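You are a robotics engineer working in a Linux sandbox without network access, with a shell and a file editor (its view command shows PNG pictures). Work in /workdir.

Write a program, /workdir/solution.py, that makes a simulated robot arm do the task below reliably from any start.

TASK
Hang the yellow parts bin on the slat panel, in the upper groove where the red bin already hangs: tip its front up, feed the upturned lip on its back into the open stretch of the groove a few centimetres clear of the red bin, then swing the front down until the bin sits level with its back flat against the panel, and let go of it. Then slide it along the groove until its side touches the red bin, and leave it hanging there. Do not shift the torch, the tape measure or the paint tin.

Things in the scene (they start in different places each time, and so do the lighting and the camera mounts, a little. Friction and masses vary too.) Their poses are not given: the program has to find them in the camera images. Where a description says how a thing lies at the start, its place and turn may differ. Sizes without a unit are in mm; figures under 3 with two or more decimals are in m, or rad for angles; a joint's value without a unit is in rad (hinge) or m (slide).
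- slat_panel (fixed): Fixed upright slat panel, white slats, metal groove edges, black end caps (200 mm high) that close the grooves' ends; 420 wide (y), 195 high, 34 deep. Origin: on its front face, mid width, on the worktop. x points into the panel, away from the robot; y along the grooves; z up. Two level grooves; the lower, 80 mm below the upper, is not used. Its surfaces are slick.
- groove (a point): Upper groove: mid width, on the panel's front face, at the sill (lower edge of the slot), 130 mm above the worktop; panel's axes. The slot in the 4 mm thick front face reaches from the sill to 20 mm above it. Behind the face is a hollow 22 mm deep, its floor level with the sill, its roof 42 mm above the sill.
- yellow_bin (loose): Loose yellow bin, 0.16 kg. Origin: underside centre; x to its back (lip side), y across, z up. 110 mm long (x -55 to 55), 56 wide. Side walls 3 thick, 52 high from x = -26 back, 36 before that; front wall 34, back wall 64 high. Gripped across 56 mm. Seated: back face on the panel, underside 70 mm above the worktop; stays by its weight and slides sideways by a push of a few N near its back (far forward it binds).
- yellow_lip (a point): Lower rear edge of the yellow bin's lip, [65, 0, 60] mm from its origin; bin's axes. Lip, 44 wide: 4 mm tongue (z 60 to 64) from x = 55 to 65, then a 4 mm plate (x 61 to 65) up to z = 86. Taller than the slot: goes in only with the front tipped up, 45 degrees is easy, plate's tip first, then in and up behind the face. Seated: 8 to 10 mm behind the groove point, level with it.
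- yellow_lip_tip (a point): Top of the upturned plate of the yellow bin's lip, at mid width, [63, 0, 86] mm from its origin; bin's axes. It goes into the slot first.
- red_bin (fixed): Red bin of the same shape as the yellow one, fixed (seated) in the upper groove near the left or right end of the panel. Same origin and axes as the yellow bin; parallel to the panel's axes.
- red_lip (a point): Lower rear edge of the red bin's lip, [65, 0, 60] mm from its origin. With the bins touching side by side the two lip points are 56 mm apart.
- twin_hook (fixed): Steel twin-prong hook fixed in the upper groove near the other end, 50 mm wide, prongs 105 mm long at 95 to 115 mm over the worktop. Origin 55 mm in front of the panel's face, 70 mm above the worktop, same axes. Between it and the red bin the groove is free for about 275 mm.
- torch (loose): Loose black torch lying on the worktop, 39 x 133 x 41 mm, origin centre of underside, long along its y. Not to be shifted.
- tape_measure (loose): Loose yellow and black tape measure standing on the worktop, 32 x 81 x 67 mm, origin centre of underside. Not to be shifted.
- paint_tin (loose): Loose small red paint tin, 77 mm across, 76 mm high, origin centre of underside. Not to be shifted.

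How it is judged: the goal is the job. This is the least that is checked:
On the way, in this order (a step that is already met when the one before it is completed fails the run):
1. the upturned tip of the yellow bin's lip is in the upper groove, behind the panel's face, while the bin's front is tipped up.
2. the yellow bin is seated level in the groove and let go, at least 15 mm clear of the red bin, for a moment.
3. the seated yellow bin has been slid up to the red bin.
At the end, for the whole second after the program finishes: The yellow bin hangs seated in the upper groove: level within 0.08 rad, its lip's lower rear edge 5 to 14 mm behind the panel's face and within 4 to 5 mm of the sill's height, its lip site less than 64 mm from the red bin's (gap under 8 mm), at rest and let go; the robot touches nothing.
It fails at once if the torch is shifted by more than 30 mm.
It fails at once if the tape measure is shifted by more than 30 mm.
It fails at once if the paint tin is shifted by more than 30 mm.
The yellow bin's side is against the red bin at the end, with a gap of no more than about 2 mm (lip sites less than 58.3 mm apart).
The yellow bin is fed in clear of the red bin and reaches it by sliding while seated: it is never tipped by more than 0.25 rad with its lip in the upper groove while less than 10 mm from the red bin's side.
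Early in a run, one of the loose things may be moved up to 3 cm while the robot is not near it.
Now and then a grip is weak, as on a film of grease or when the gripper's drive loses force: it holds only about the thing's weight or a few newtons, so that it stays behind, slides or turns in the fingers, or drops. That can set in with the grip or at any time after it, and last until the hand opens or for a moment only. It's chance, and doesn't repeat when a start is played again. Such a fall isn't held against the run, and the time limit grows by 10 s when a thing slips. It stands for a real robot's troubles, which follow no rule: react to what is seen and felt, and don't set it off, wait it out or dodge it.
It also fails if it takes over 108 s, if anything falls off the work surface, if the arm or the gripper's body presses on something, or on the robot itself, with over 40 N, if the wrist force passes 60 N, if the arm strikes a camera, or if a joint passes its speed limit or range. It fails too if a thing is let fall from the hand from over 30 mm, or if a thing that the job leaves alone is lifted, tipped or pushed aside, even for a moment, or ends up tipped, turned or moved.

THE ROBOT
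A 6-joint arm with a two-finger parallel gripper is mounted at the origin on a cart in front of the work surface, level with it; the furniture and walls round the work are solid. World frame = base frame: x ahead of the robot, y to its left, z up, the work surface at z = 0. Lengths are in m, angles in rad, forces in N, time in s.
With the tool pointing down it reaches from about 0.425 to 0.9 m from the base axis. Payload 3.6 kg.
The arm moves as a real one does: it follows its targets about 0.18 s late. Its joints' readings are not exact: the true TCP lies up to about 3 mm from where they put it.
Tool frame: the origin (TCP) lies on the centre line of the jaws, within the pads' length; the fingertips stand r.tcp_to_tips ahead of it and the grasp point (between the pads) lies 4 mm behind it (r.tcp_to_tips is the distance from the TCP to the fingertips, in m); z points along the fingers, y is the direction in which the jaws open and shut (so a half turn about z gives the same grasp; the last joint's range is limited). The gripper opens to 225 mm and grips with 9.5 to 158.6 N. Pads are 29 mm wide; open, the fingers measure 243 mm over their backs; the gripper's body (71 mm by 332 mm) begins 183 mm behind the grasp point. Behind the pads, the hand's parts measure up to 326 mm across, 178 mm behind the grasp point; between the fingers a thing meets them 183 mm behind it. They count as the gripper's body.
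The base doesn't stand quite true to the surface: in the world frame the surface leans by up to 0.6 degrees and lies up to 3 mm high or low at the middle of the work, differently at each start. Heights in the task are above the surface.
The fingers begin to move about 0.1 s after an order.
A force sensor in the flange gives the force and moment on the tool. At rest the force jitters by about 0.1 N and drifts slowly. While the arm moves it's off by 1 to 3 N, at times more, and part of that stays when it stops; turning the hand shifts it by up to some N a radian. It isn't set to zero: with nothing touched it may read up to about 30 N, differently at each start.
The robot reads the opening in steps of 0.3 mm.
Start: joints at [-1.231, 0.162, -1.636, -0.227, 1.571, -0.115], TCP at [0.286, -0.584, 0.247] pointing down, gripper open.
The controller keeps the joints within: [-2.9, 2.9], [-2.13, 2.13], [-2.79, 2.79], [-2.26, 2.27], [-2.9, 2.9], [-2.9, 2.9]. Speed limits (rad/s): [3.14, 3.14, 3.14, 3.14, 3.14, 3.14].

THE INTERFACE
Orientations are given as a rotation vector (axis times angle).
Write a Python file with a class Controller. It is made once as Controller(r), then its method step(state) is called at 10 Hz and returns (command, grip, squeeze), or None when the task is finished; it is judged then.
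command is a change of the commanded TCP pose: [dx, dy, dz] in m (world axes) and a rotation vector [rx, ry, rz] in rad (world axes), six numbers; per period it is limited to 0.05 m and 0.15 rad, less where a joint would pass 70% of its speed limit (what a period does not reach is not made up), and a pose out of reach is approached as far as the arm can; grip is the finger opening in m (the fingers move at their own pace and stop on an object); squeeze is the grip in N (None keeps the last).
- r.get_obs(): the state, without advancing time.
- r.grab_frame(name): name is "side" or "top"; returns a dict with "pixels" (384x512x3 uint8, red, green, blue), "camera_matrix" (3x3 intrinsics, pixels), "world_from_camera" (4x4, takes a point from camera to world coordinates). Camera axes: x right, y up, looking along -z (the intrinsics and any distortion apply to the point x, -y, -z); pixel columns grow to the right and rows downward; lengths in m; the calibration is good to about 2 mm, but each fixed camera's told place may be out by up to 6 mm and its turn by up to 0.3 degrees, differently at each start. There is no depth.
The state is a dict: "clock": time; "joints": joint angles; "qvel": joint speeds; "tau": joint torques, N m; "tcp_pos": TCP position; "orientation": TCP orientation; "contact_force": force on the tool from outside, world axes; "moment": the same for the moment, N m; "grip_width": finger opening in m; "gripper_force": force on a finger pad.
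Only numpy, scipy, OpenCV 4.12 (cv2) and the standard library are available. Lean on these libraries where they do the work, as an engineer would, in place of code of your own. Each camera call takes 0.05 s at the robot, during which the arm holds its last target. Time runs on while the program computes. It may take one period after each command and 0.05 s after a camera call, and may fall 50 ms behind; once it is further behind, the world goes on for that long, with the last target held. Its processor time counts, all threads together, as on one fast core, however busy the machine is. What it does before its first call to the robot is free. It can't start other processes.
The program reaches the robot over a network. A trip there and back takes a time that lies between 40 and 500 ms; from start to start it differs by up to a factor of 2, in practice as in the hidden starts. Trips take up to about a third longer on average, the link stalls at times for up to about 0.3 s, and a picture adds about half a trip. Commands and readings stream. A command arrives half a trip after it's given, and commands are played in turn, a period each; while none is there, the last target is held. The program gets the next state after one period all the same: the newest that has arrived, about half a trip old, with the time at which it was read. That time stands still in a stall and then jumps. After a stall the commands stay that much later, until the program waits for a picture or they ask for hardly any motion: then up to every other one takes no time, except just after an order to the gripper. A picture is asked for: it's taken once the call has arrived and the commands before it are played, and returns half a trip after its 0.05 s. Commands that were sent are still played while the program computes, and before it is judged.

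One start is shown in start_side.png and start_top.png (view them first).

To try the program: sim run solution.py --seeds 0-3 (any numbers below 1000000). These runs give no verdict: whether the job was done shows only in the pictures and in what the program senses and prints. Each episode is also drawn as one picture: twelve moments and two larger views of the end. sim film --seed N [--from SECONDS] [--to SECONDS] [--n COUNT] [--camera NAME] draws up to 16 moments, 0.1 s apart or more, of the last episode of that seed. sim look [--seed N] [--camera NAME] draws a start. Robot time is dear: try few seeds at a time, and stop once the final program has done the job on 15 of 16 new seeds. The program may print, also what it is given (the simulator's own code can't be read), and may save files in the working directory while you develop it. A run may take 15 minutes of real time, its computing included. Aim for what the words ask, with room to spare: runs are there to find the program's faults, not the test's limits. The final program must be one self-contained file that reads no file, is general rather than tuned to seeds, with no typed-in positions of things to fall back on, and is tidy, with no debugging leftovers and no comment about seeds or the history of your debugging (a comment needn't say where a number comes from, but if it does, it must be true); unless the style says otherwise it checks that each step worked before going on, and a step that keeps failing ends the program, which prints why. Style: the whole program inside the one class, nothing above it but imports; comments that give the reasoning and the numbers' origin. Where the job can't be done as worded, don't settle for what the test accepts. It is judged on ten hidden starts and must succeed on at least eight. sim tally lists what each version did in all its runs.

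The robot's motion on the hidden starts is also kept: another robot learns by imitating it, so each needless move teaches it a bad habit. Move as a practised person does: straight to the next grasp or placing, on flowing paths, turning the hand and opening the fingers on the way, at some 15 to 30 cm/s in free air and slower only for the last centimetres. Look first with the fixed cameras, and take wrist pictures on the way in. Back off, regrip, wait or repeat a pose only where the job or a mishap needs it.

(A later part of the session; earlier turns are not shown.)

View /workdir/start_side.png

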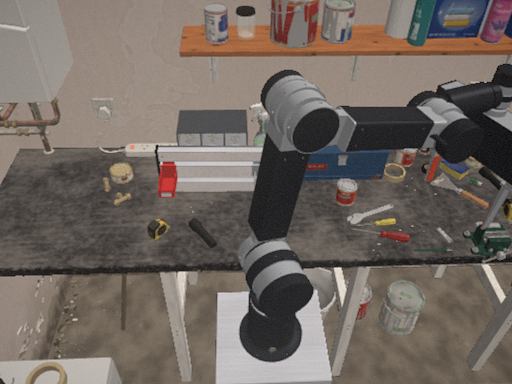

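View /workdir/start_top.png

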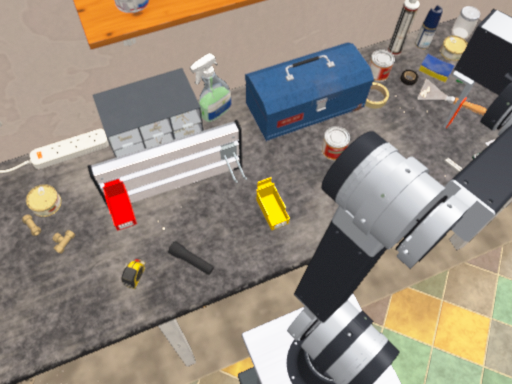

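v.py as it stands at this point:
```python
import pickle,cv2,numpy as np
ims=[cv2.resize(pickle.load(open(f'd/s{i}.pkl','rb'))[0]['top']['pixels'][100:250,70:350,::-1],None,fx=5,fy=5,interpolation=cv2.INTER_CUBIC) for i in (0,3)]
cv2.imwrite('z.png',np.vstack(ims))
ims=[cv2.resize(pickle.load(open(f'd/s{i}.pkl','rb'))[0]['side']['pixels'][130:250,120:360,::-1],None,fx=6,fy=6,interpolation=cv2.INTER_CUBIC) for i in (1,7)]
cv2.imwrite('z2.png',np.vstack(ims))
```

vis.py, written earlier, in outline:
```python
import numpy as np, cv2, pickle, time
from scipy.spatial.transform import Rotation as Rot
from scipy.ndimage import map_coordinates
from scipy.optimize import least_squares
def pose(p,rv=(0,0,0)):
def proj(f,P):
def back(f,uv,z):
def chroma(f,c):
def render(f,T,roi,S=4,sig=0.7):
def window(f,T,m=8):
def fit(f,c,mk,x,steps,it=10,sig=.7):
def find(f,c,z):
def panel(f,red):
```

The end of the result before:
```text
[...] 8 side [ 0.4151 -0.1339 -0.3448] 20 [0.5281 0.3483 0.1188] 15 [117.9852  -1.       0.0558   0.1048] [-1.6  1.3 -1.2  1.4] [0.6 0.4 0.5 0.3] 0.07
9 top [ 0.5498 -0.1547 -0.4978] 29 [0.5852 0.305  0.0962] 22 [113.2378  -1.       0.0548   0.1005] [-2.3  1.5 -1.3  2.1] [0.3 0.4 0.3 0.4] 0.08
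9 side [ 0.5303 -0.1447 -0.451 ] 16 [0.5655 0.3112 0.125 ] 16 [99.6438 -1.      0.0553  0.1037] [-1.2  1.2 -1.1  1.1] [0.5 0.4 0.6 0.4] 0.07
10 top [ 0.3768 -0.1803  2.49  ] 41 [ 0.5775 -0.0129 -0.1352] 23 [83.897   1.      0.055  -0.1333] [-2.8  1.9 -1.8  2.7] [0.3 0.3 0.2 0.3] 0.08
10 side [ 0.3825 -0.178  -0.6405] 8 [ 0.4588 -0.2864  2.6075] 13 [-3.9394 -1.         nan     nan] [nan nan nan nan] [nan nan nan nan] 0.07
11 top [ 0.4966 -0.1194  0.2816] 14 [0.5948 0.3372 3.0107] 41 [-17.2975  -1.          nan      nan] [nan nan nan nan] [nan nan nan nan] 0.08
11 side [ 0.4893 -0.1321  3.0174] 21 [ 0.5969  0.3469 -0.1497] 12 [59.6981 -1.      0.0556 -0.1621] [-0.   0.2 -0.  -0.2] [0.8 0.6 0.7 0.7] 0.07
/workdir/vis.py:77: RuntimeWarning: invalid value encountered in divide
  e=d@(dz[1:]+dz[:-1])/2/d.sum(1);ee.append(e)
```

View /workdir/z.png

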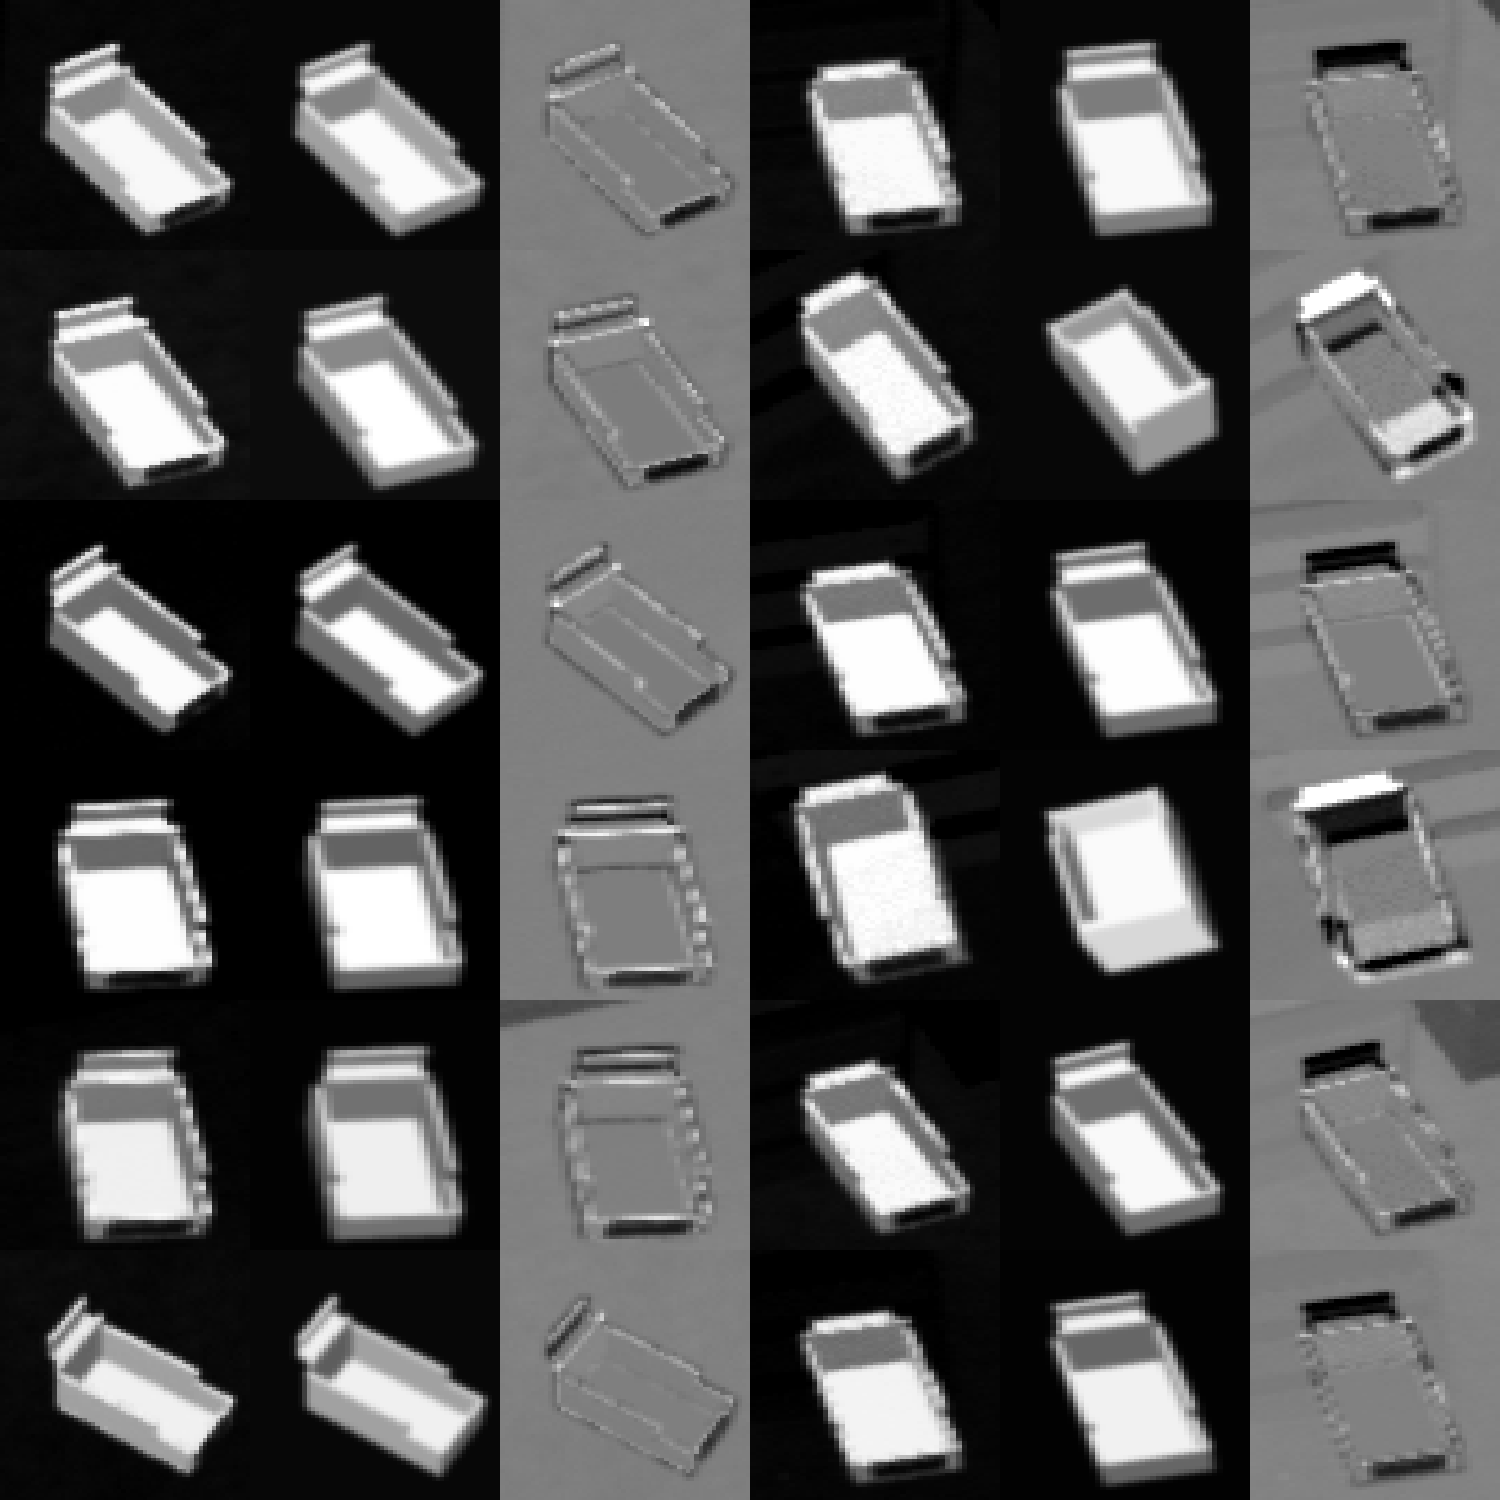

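```bash
cd /workdir; mkdir -p L; cat > ex1.py <<'E'
import numpy as np, pickle
from scipy.spatial.transform import Rotation as Rot
def tool(yaw,a,roll=0): return Rot.from_euler('ZYX',[yaw,-a,roll])*Rot.from_matrix(np.diag([-1.,1,-1]))
class Controller:
    def __init__(s,r):
        s.r=r;s.log=[];s.pics=[];s.g=None;s.grip=.225
    def step(s,st):
        s.st=st
        if s.g is None:
            s.p=st['tcp_pos'].copy();s.R=Rot.from_rotvec(st['orientation']);s.g=s.run();print(s.R.as_matrix())
        c=next(s.g,None)
        s.log.append((st,s.p.copy(),s.R.as_rotvec(),s.grip))
        if c is None: pickle.dump((s.log,s.pics),open('/workdir/L/ex1.pkl','wb'));return None
        return c,s.grip,20
    def go(s,p,R,T):
        p0,R0=s.p.copy(),s.R;w=(R*R0.inv()).as_rotvec();n=int(T*10)
        for i in range(1,n+1):
            u=i/n;u=u*u*(3-2*u);q=p0+(np.array(p)-p0)*u;Q=Rot.from_rotvec(w*u)*R0
            c=np.r_[q-s.p,(Q*s.R.inv()).as_rotvec()];s.p,s.R=q,Q;yield c
        for i in range(8): yield np.zeros(6)
        s.pics.append(({k:s.r.grab_frame(k) for k in('top','side')},s.st))
        print(s.st['clock'],s.st['joints'].round(2),(s.st['tcp_pos']-s.p).round(4),s.st['contact_force'].round(1))
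    def run(s):
        s.grip=.1
        yield from s.go([.47,-.12,.17],tool(0,0),3)
        yield from s.go([.45,-.12,.12],tool(.3,.5),2)
        yield from s.go([.45,.05,.25],tool(0,0,.2),2)
        s.grip=.056
        yield from s.go([.53,.12,.17],tool(-.18,-.35),2)
        yield from s.go([.54,.12,.12],tool(-.18,.5),2)
        yield from s.go([.53,.28,.12],tool(-.18,.5),2)
        yield from s.go([.53,.28,.17],tool(-.18,-.35),2)
E
sim run ex1.py --seeds 0 --film; cat > v.py <<'E'
import pickle,cv2,numpy as np,sys
l,p=pickle.load(open('L/ex1.pkl','rb'))
ims=[f[k]['pixels'][:,:,::-1] for f,s in p for k in('top','side')]
ims+=[ims[0]*0]*2
cv2.imwrite('z.png',np.vstack([np.hstack(ims[i*4:i*4+4]) for i in range(4)]))
E
python3 v.py
```

View /workdir/z.png

```text
seed 0: ran (26.39 s)
  peaks (forces smoothed over 0.04 s; joint_speed as a share of its limit): {'wrist_N': 2.13, 'joint_speed': 0.53}
  printed:
    [[ 4.39311658e-01 -8.98334673e-01 -2.85944648e-04]
     [-8.98334304e-01 -4.39311739e-01  8.21449101e-04]
     [-8.63555051e-04 -1.03998280e-04 -9.99999622e-01]]
    3.7167 [-0.41 -0.16 -2.19 -0.46  1.57  2.74] [ 0.0002 -0.0002  0.0007] [ 11.4   0.7 -21.9]
    7.1583 [-0.79 -0.21 -2.79 -1.24  2.01  2.1 ] [ 0.0042 -0.0052  0.0091] [ 12.4   3.4 -18.4]
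    10.5917 [-0.24 -0.31 -2.01 -0.07  1.77  2.89] [ 0.0038 -0.0049  0.0085] [ 11.8   0.9 -23.1]
    14.0667 [-0.24  0.17 -1.65  0.12  1.69  2.89] [-0.0243 -0.1213  0.0088] [ 10.7   1.4 -24.7]
    17.4917 [-0.28  0.12 -2.79 -1.79  1.75  2.87] [-0.0106 -0.1232  0.0186] [ 11.5   0.4 -19.4]
    20.9083 [-0.14  0.04 -2.79 -1.7   1.77  2.89] [-0.0148 -0.2016  0.0265] [ 12.5   1.3 -19.4]
    24.325 [-0.16  0.2  -1.57  0.22  1.8   2.89] [-0.0152 -0.2013  0.0266] [ 11.    1.7 -25.1]
seed 0 drawn, picture: /workdir/pics/film_13_0.png
1 run
```

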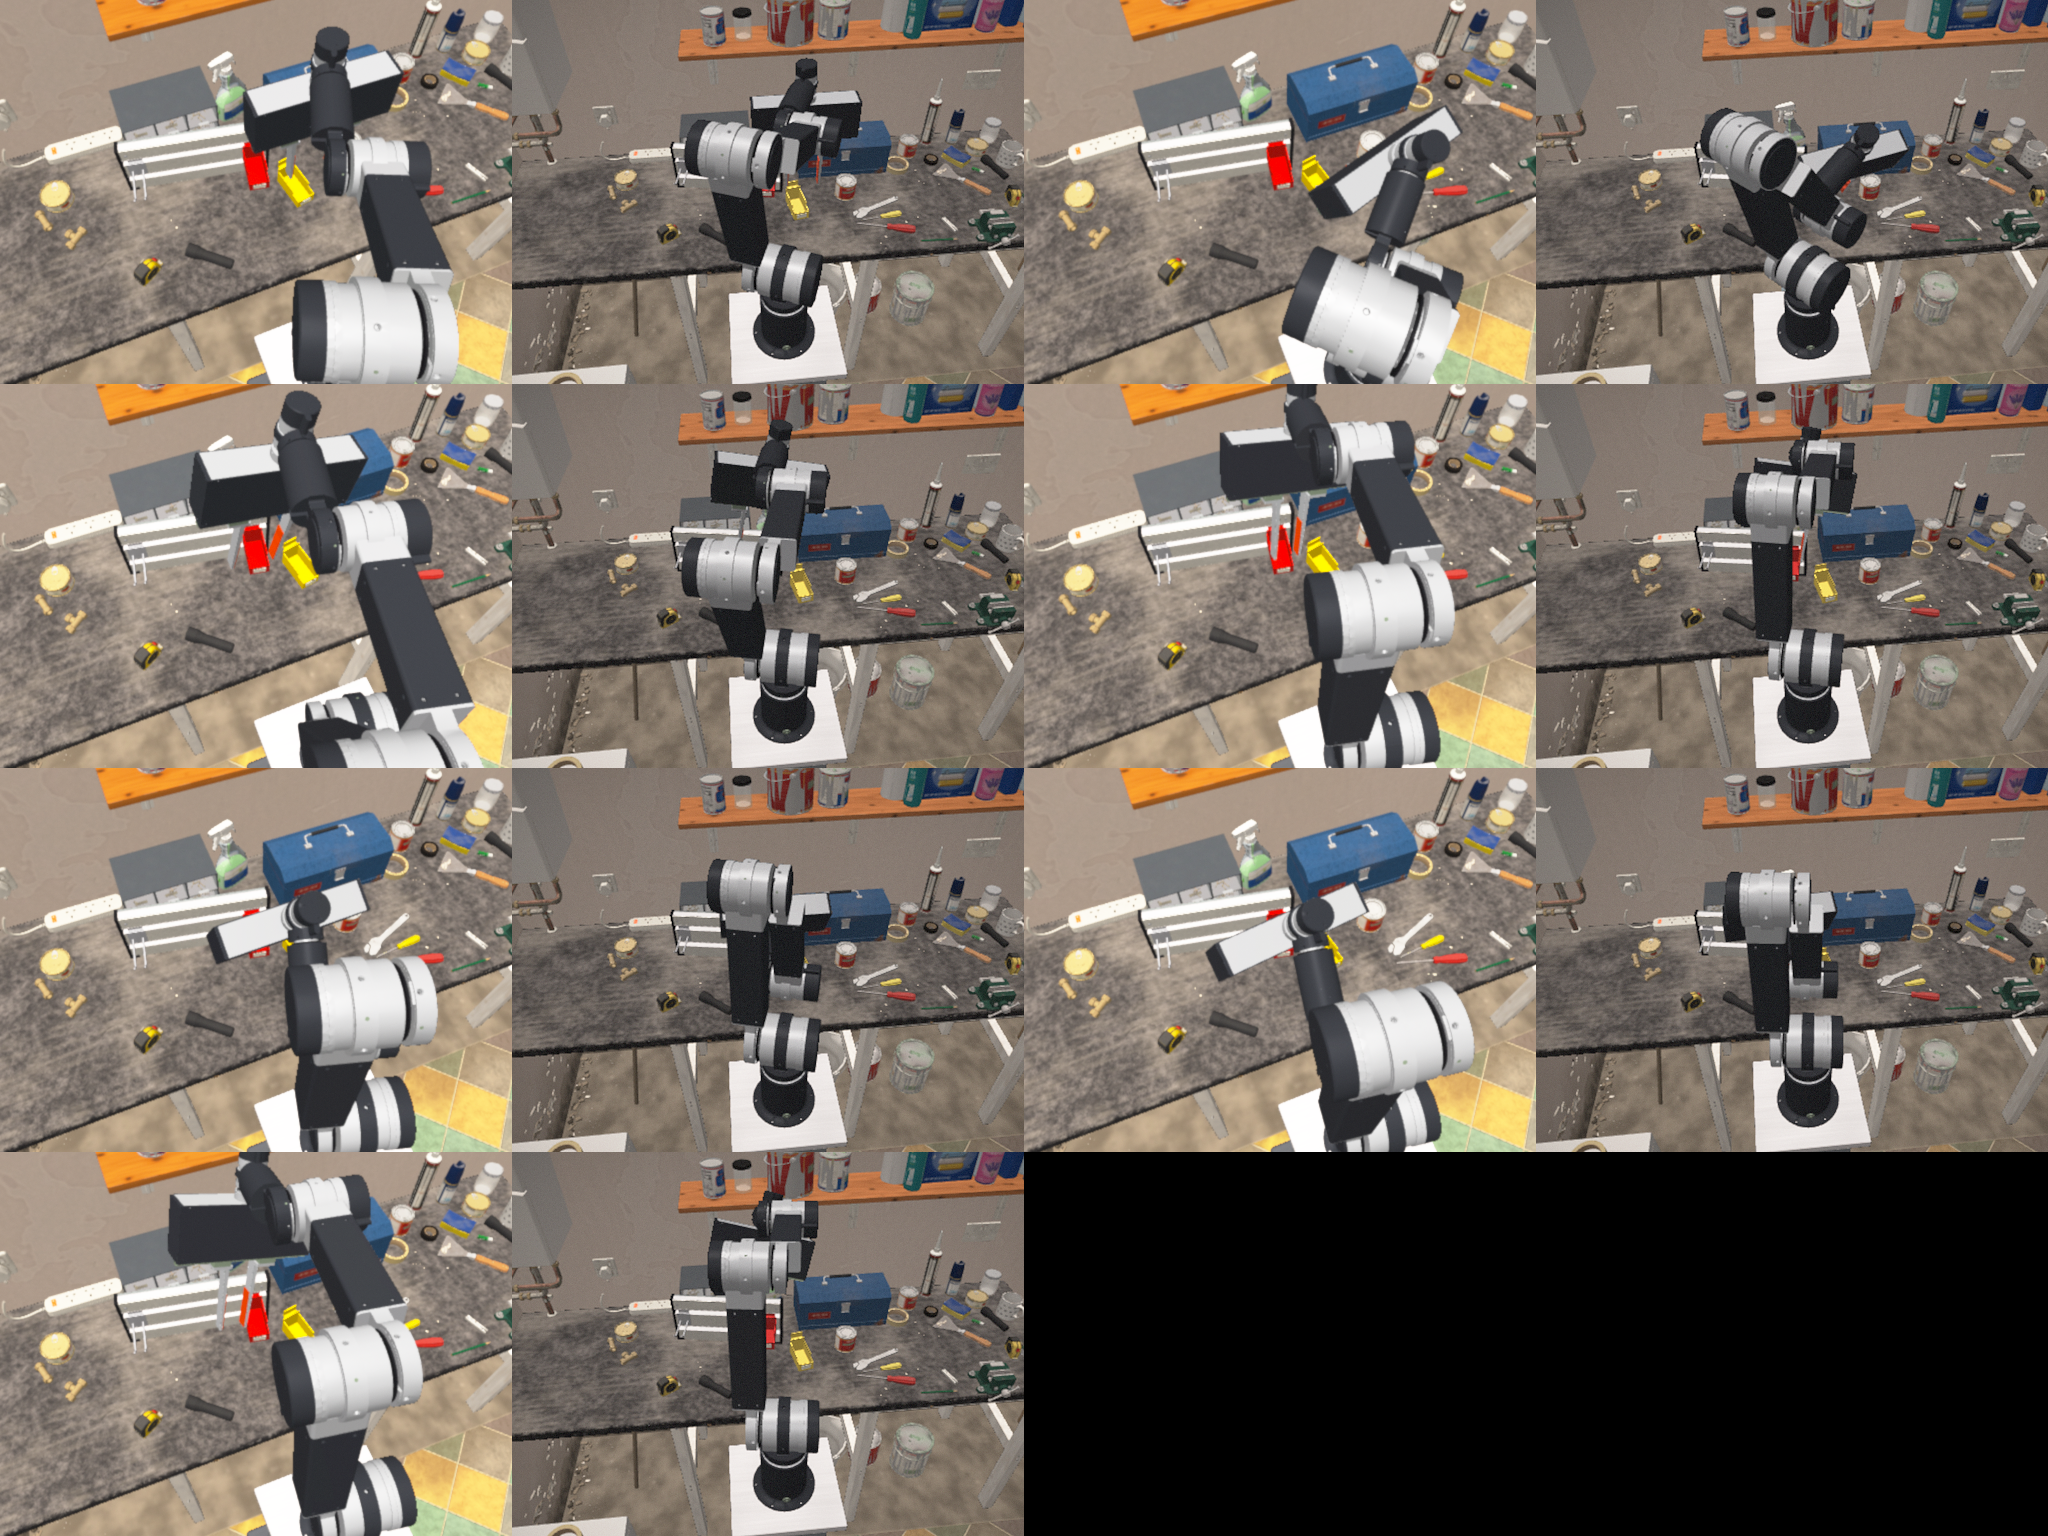

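```bash
cd /workdir; cat > kin.py <<'E'
import pickle,numpy as np
from scipy.spatial.transform import Rotation as Rot
from scipy.optimize import least_squares
np.set_printoptions(precision=4,suppress=True,linewidth=200)
l,p=pickle.load(open('L/ex1.pkl','rb'))
Q=np.array([s[0]['joints'] for s in l]);P=np.array([s[0]['tcp_pos'] for s in l]);R=Rot.from_rotvec([s[0]['orientation'] for s in l])
def fkr(W,Q):
    Rs=[Rot.identity(len(Q))]
    for j in range(6): Rs.append(Rs[-1]*Rot.from_rotvec(Q[:,j,None]*W[j]/np.linalg.norm(W[j])))
    return Rs
rng=np.random.default_rng(0);best=None
for t in range(12):
    s=least_squares(lambda x:(fkr(x[:18].reshape(6,3),Q[::4])[-1]*Rot.from_rotvec(x[18:])*R[::4].inv()).as_rotvec().ravel(),np.r_[0,0,1,rng.normal(size=18)],max_nfev=60)
    if best is None or s.cost<best.cost:best=s
W=best.x[:18].reshape(6,3);W/=np.linalg.norm(W,axis=1)[:,None];print(best.cost,W,Rot.from_rotvec(best.x[18:]).as_matrix())
W=W.round()
Rs=fkr(W,Q);A=np.concatenate([r.as_matrix() for r in Rs],2).reshape(-1,21)
x=np.linalg.lstsq(A,P.ravel(),rcond=1e-4)[0];print(x.reshape(7,3),np.std(A@x-P.ravel()))
for s in l[:45]: print(round(s[0]['clock'],2),s[0]['tcp_pos'],s[1],round(s[0]['grip_width'],4),s[0]['contact_force'].round(1))
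E
python3 kin.py
```

View /workdir/pics/film_13_0.png

```text
8.564900825563477e-30 [[-0.  0.  1.]
 [ 0.  1.  0.]
 [-0. -1. -0.]
 [ 0.  1.  0.]
 [-0.  0.  1.]
 [-0. -1.  0.]] [[ 0. -1. -0.]
 [ 0.  0. -1.]
 [ 1.  0.  0.]]
[[-0.     -0.      0.14  ]
 [ 0.      0.0187  0.1399]
 [ 0.      0.0187  0.4294]
 [ 0.      0.0187  0.3445]
 [ 0.      0.0187  0.1204]
 [-0.     -0.1899  0.1204]
 [ 0.     -0.1899 -0.    ]] 1.2090958295062995e-15
0.0 [ 0.2854 -0.5837  0.2461] [ 0.2861 -0.5822  0.2458] 0.2249 [  6.8  13.2 -22.2]
0.01 [ 0.2855 -0.5837  0.246 ] [ 0.2878 -0.5778  0.2451] 0.2249 [  6.7  13.2 -22. ]
0.12 [ 0.2855 -0.5837  0.2461] [ 0.2906 -0.5707  0.2439] 0.2249 [  7.   13.2 -22.1]
0.22 [ 0.2855 -0.5837  0.246 ] [ 0.2944 -0.5612  0.2424] 0.2238 [  7.   13.3 -22. ]
0.27 [ 0.2855 -0.5837  0.246 ] [ 0.2991 -0.5493  0.2404] 0.2194 [  7.   13.1 -22. ]
0.4 [ 0.2863 -0.5808  0.2455] [ 0.3046 -0.5355  0.2382] 0.2025 [  5.9  12.2 -21.4]
0.52 [ 0.289  -0.5745  0.2445] [ 0.3109 -0.5197  0.2356] 0.187 [  7.1  12.6 -22.3]
0.62 [ 0.2921 -0.5671  0.2435] [ 0.3178 -0.5024  0.2327] 0.1734 [  6.4  12.4 -22.1]
0.71 [ 0.2957 -0.558   0.2421] [ 0.3253 -0.4835  0.2296] 0.1609 [  6.   11.6 -21.2]
0.82 [ 0.3011 -0.5449  0.24  ] [ 0.3333 -0.4635  0.2263] 0.1463 [  6.1  11.9 -21. ]
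0.92 [ 0.307  -0.5305  0.2378] [ 0.3417 -0.4424  0.2229] 0.133 [  8.   11.3 -23.3]
1.02 [ 0.3135 -0.5144  0.2352] [ 0.3504 -0.4205  0.2193] 0.1194 [ 10.3  12.1 -22. ]
1.11 [ 0.3201 -0.4982  0.2326] [ 0.3594 -0.3979  0.2156] 0.1069 [  9.7  12.2 -21.9]
1.22 [ 0.3285 -0.4776  0.2293] [ 0.3685 -0.375   0.2118] 0.1008 [ 11.3  11.6 -23.1]
1.31 [ 0.3359 -0.459   0.2263] [ 0.3777 -0.3518  0.208 ] 0.1 [  8.   11.4 -22.7]
1.4 [ 0.3438 -0.4396  0.2232] [ 0.3869 -0.3287  0.2042] 0.1 [ 10.9  12.4 -22.6]
1.51 [ 0.3534 -0.4159  0.2193] [ 0.3961 -0.3058  0.2005] 0.1 [ 12.6  10.4 -22.6]
1.61 [ 0.3624 -0.3933  0.2156] [ 0.405  -0.2832  0.1968] 0.1 [ 12.   11.3 -20.7]
1.72 [ 0.3723 -0.3685  0.2115] [ 0.4138 -0.2613  0.1932] 0.1 [ 13.1  10.5 -22.1]
1.82 [ 0.3816 -0.3454  0.2078] [ 0.4222 -0.2402  0.1897] 0.1 [ 12.3   8.4 -23.1]
1.92 [ 0.3908 -0.3224  0.204 ] [ 0.4301 -0.2202  0.1864] 0.1 [ 14.4   7.  -21.2]
2.02 [ 0.3998 -0.2997  0.2002] [ 0.4376 -0.2013  0.1833] 0.1 [ 13.3   6.1 -21.7]
2.12 [ 0.4086 -0.2775  0.1965] [ 0.4445 -0.184   0.1805] 0.1 [ 12.3   5.3 -20.5]
2.22 [ 0.4172 -0.2559  0.193 ] [ 0.4508 -0.1682  0.1779] 0.1 [ 11.7   3.8 -21.4]
2.33 [ 0.426  -0.2336  0.1893] [ 0.4563 -0.1543  0.1756] 0.1 [ 13.5   5.8 -21.1]
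2.4 [ 0.4318 -0.2188  0.1868] [ 0.461  -0.1425  0.1737] 0.1 [ 13.2   3.7 -23.1]
2.52 [ 0.4403 -0.1974  0.1834] [ 0.4648 -0.133   0.1721] 0.1 [ 12.    2.6 -22.8]
2.61 [ 0.4465 -0.182   0.1817] [ 0.4676 -0.1259  0.171 ] 0.1 [ 12.6   2.3 -22.7]
2.73 [ 0.4537 -0.1646  0.1806] [ 0.4694 -0.1215  0.1702] 0.1 [ 13.4   3.2 -23.8]
2.82 [ 0.4587 -0.1528  0.1796] [ 0.47 -0.12  0.17] 0.1 [ 12.7   2.4 -21.8]
2.92 [ 0.463  -0.1417  0.1779] [ 0.47 -0.12  0.17] 0.1 [ 13.5   1.7 -22.2]
3.02 [ 0.4664 -0.133   0.1766] [ 0.47 -0.12  0.17] 0.1 [ 11.4  -0.3 -20.9]
3.12 [ 0.4688 -0.1269  0.1756] [ 0.47 -0.12  0.17] 0.1 [ 12.5   1.4 -22.4]
3.22 [ 0.4701 -0.1232  0.1745] [ 0.47 -0.12  0.17] 0.1 [ 11.7   0.4 -21.2]
3.32 [ 0.4704 -0.1215  0.1729] [ 0.47 -0.12  0.17] 0.1 [ 12.   0. -22.]
3.41 [ 0.4703 -0.1208  0.1719] [ 0.47 -0.12  0.17] 0.1 [ 11.1   0.3 -21.8]
3.52 [ 0.4702 -0.1204  0.1712] [ 0.47 -0.12  0.17] 0.1 [ 11.7   0.6 -22. ]
3.62 [ 0.4702 -0.1203  0.1708] [ 0.47 -0.12  0.17] 0.1 [ 11.3   0.6 -22. ]
3.72 [ 0.4702 -0.1202  0.1707] [ 0.4699 -0.12    0.1696] 0.1 [ 11.4   0.7 -21.9]
4.45 [ 0.4701 -0.1202  0.1705] [ 0.4694 -0.12    0.1686] 0.1 [ 11.5   0.6 -21.8]
4.56 [ 0.4701 -0.1202  0.1705] [ 0.4688 -0.12    0.167 ] 0.1 [ 11.6   0.7 -21.8]
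4.66 [ 0.4701 -0.1202  0.1703] [ 0.4679 -0.12    0.1648] 0.1 [ 11.6   0.2 -21.5]
4.75 [ 0.4698 -0.12    0.1692] [ 0.4669 -0.12    0.1622] 0.1 [ 11.7  -0.1 -20.7]
4.86 [ 0.4689 -0.1194  0.1664] [ 0.4657 -0.12    0.1592] 0.1 [ 12.5   0.4 -22.6]
4.96 [ 0.4686 -0.1191  0.1654] [ 0.4644 -0.12    0.1559] 0.1 [ 12.4   0.9 -21.4]
```

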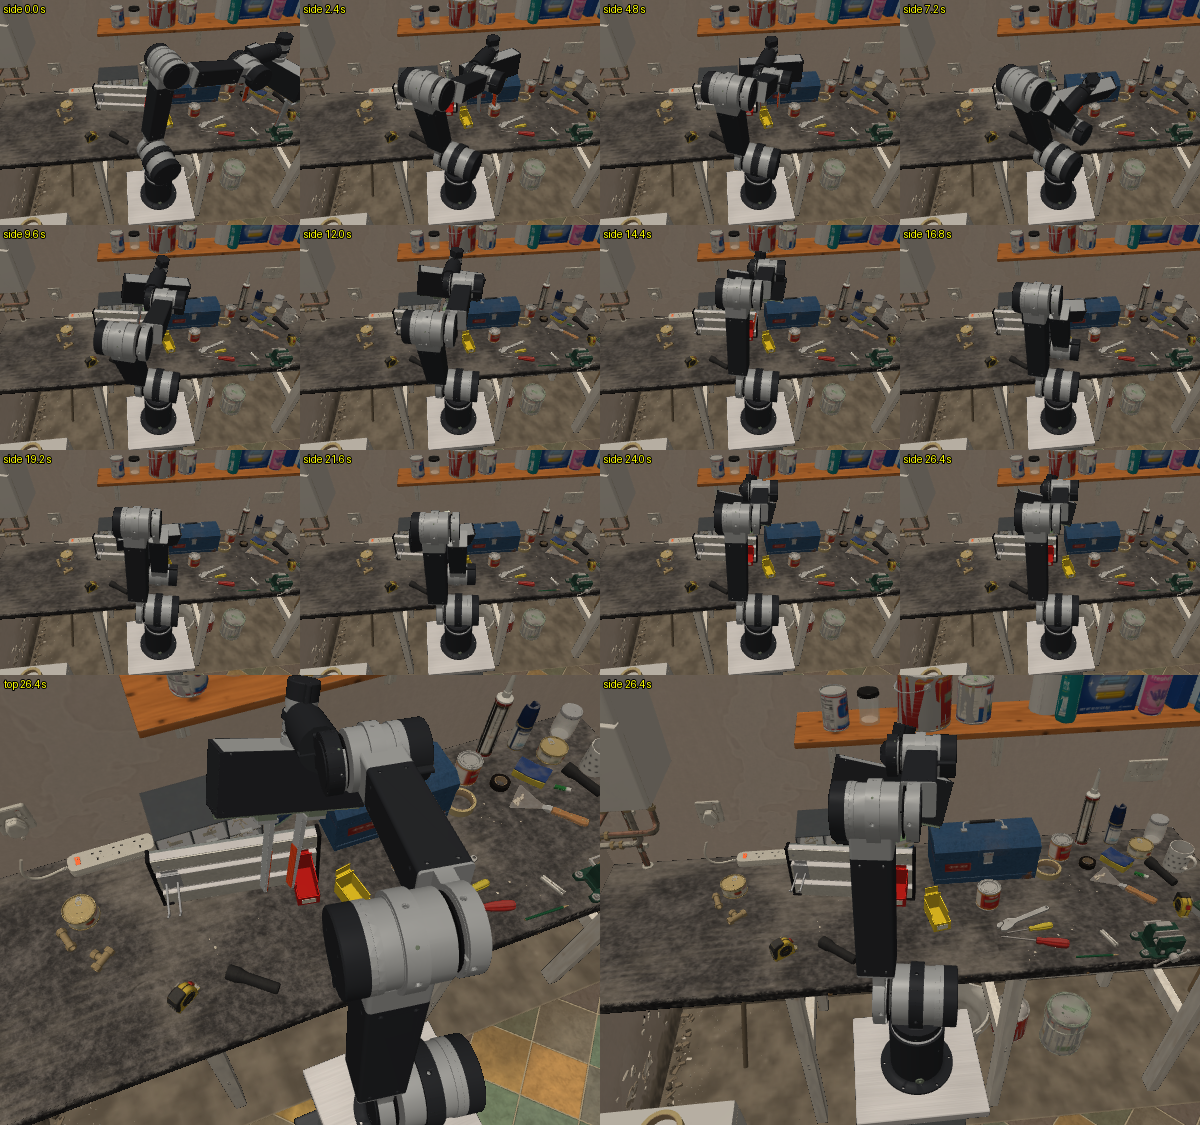

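```bash
cd /workdir; cat > k2.py <<'E'
import numpy as np,pickle
from scipy.spatial.transform import Rotation as Rot
from vis import *
np.set_printoptions(precision=3,suppress=True,linewidth=200)
def tool(yaw,a): return Rot.from_euler('ZY',[yaw,-a]).as_matrix()@np.diag([1.,-1,-1])
def ik(p,R):
    z=R[:,2];W=p-.3798*z
    q1=np.arctan2(W[1],W[0])-np.arcsin(.0748/np.hypot(*W[:2]))
    n=np.array([-np.sin(q1),np.cos(q1),0]);e=np.array([np.cos(q1),np.sin(q1),0])
    a=np.cross(z,n);a/=np.linalg.norm(a);J=W-.2408*a;r,h=J@e,J[2]-.28;d=np.hypot(r,h)
    q3=-np.arccos((d*d-.4294**2-.3445**2)/2/.4294/.3445)
    q2=np.arctan2(r,h)-np.arctan2(.3445*np.sin(-q3),.4294+.3445*np.cos(q3))
    q4=np.arctan2(a@e,a[2])-q2+q3
    return np.array([q1,q2,q3,q4,np.arccos(-z@n),r,h])
if __name__=='__main__':
  print(ik(np.array([.2854,-.5837,.2461]),tool(0,0)))
  for p,y in(([.38,-.18,.028],-.64),([.42,-.12,.028],-.08),([.42,0,.028],0.5),([.42,-.12,.028],0.6),([.46,-.15,.028],.3),([.55,.15,.1],-.15),([.53,.26,.1],.1),([.53,.26,.1],-.2),([.55,.05,.1],0)):
    print(p,y)
    for a in(0,10,15,20,25,30):print('  ',a,ik(np.array(p),tool(y,np.radians(a))))
  F=pickle.load(open('d/s0.pkl','rb'))[0]
  def tri(a,b):
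    P=[(back(F['top'],a,z),back(F['side'],b,z)) for z in np.arange(0,.9,.005)];return min(P,key=lambda p:np.linalg.norm(p[0]-p[1]))
  print('cab',tri((110,92),(168,126)),tri((197,66),(236,113)),'shelf',tri((108,38),(167,56)),'spray',tri((226,53),(248,105)))
E
python3 k2.py 2>/dev/null
```

```text
[-1.231  0.161 -1.637 -0.228  1.571  0.405  0.346]
[0.38, -0.18, 0.028] -0.64
   0 [-0.621  0.015 -2.622 -1.066  1.571  0.173  0.128]
   10 [-0.618  0.175 -2.861 -1.64   1.567  0.111  0.08 ]
   15 [-0.615  0.538 -3.012 -2.24   1.564  0.083  0.053]
   20 [-0.613    nan    nan    nan  1.561  0.058  0.023]
   25 [-0.609    nan    nan    nan  1.558  0.036 -0.01 ]
   30 [-0.605    nan    nan    nan  1.553  0.017 -0.043]
[0.42, -0.12, 0.028] -0.08
   0 [-0.45   0.051 -2.582 -1.063  1.571  0.19   0.128]
   10 [-0.515  0.163 -2.811 -1.562  1.644  0.127  0.084]
   15 [-0.556  0.387 -2.94  -1.99   1.69   0.098  0.059]
   20 [-0.604    nan    nan    nan  1.743  0.072  0.033]
   25 [-0.66     nan    nan    nan  1.805  0.047  0.005]
   30 [-0.726    nan    nan    nan  1.877  0.023 -0.024]
[0.42, 0, 0.028] 0.5
   0 [-0.179  0.014 -2.623 -1.066  1.571  0.172  0.128]
   10 [-0.294  0.087 -2.822 -1.462  1.695  0.117  0.093]
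   15 [-0.364  0.231 -2.931 -1.763  1.769  0.091  0.074]
   20 [-0.443  0.699 -3.093 -2.432  1.851  0.068  0.055]
   25 [-0.53     nan    nan    nan  1.942  0.046  0.036]
   30 [-0.627    nan    nan    nan  2.039  0.025  0.019]
[0.42, -0.12, 0.028] 0.6
   0 [-0.45   0.051 -2.582 -1.063  1.571  0.19   0.128]
   10 [-0.595  0.065 -2.713 -1.272  1.733  0.151  0.106]
   15 [-0.675  0.093 -2.772 -1.372  1.821  0.134  0.096]
   20 [-0.758  0.136 -2.826 -1.467  1.912  0.12   0.086]
   25 [-0.844  0.192 -2.874 -1.554  2.003  0.108  0.078]
   30 [-0.929  0.256 -2.914 -1.623  2.094  0.099  0.071]
[0.46, -0.15, 0.028] 0.3
   0 [-0.47   0.146 -2.464 -1.039  1.571  0.237  0.128]
   10 [-0.578  0.183 -2.641 -1.365  1.705  0.186  0.095]
   15 [-0.639  0.244 -2.725 -1.556  1.781  0.163  0.077]
   20 [-0.707  0.35  -2.809 -1.78   1.864  0.141  0.059]
   25 [-0.779  0.521 -2.891 -2.058  1.952  0.122  0.04 ]
   30 [-0.855  0.794 -2.975 -2.428  2.046  0.104  0.022]
[0.55, 0.15, 0.1] -0.15
   0 [ 0.135  0.148 -2.134 -0.711  1.571  0.324  0.2  ]
   10 [ 0.171  0.129 -2.349 -1.074  1.516  0.267  0.154]
   15 [ 0.193  0.156 -2.45  -1.282  1.484  0.243  0.128]
   20 [ 0.217  0.217 -2.545 -1.518  1.448  0.22   0.099]
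   25 [ 0.243  0.322 -2.631 -1.789  1.408  0.2    0.069]
   30 [ 0.271  0.48  -2.704 -2.098  1.365  0.184  0.037]
[0.53, 0.26, 0.1] 0.1
   0 [ 0.329  0.19  -2.08  -0.7    1.571  0.345  0.2  ]
   10 [ 0.358  0.169 -2.302 -1.068  1.527  0.286  0.154]
   15 [ 0.374  0.193 -2.405 -1.279  1.501  0.261  0.127]
   20 [ 0.393  0.249 -2.501 -1.515  1.472  0.237  0.098]
   25 [ 0.413  0.348 -2.587 -1.782  1.44   0.217  0.067]
   30 [ 0.435  0.494 -2.66  -2.082  1.406  0.199  0.034]
[0.53, 0.26, 0.1] -0.2
   0 [ 0.329  0.19  -2.08  -0.7    1.571  0.345  0.2  ]
   10 [ 0.392  0.174 -2.268 -1.017  1.474  0.296  0.159]
   15 [ 0.427  0.193 -2.355 -1.191  1.418  0.275  0.136]
   20 [ 0.465  0.236 -2.435 -1.378  1.358  0.257  0.111]
   25 [ 0.506  0.305 -2.507 -1.582  1.293  0.241  0.084]
   30 [ 0.548  0.405 -2.568 -1.802  1.224  0.227  0.055]
[0.55, 0.05, 0.1] 0
   0 [-0.045  0.11  -2.18  -0.719  1.571  0.306  0.2  ]
   10 [-0.051  0.086 -2.412 -1.101  1.58   0.244  0.152]
   15 [-0.055  0.116 -2.523 -1.33   1.585  0.216  0.125]
   20 [-0.059  0.191 -2.63  -1.599  1.591  0.19   0.095]
   25 [-0.064  0.331 -2.73  -1.927  1.598  0.167  0.063]
   30 [-0.069  0.562 -2.819 -2.332  1.605  0.147  0.029]
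cab (array([1.048, 0.314, 0.035]), array([1.036, 0.351, 0.035])) (array([0.962, 0.032, 0.13 ]), array([0.958, 0.044, 0.13 ])) shelf (array([0.735, 0.264, 0.52 ]), array([0.734, 0.268, 0.52 ])) spray (array([ 0.904, -0.048,  0.21 ]), array([ 0.889, -0.005,  0.21 ]))
```

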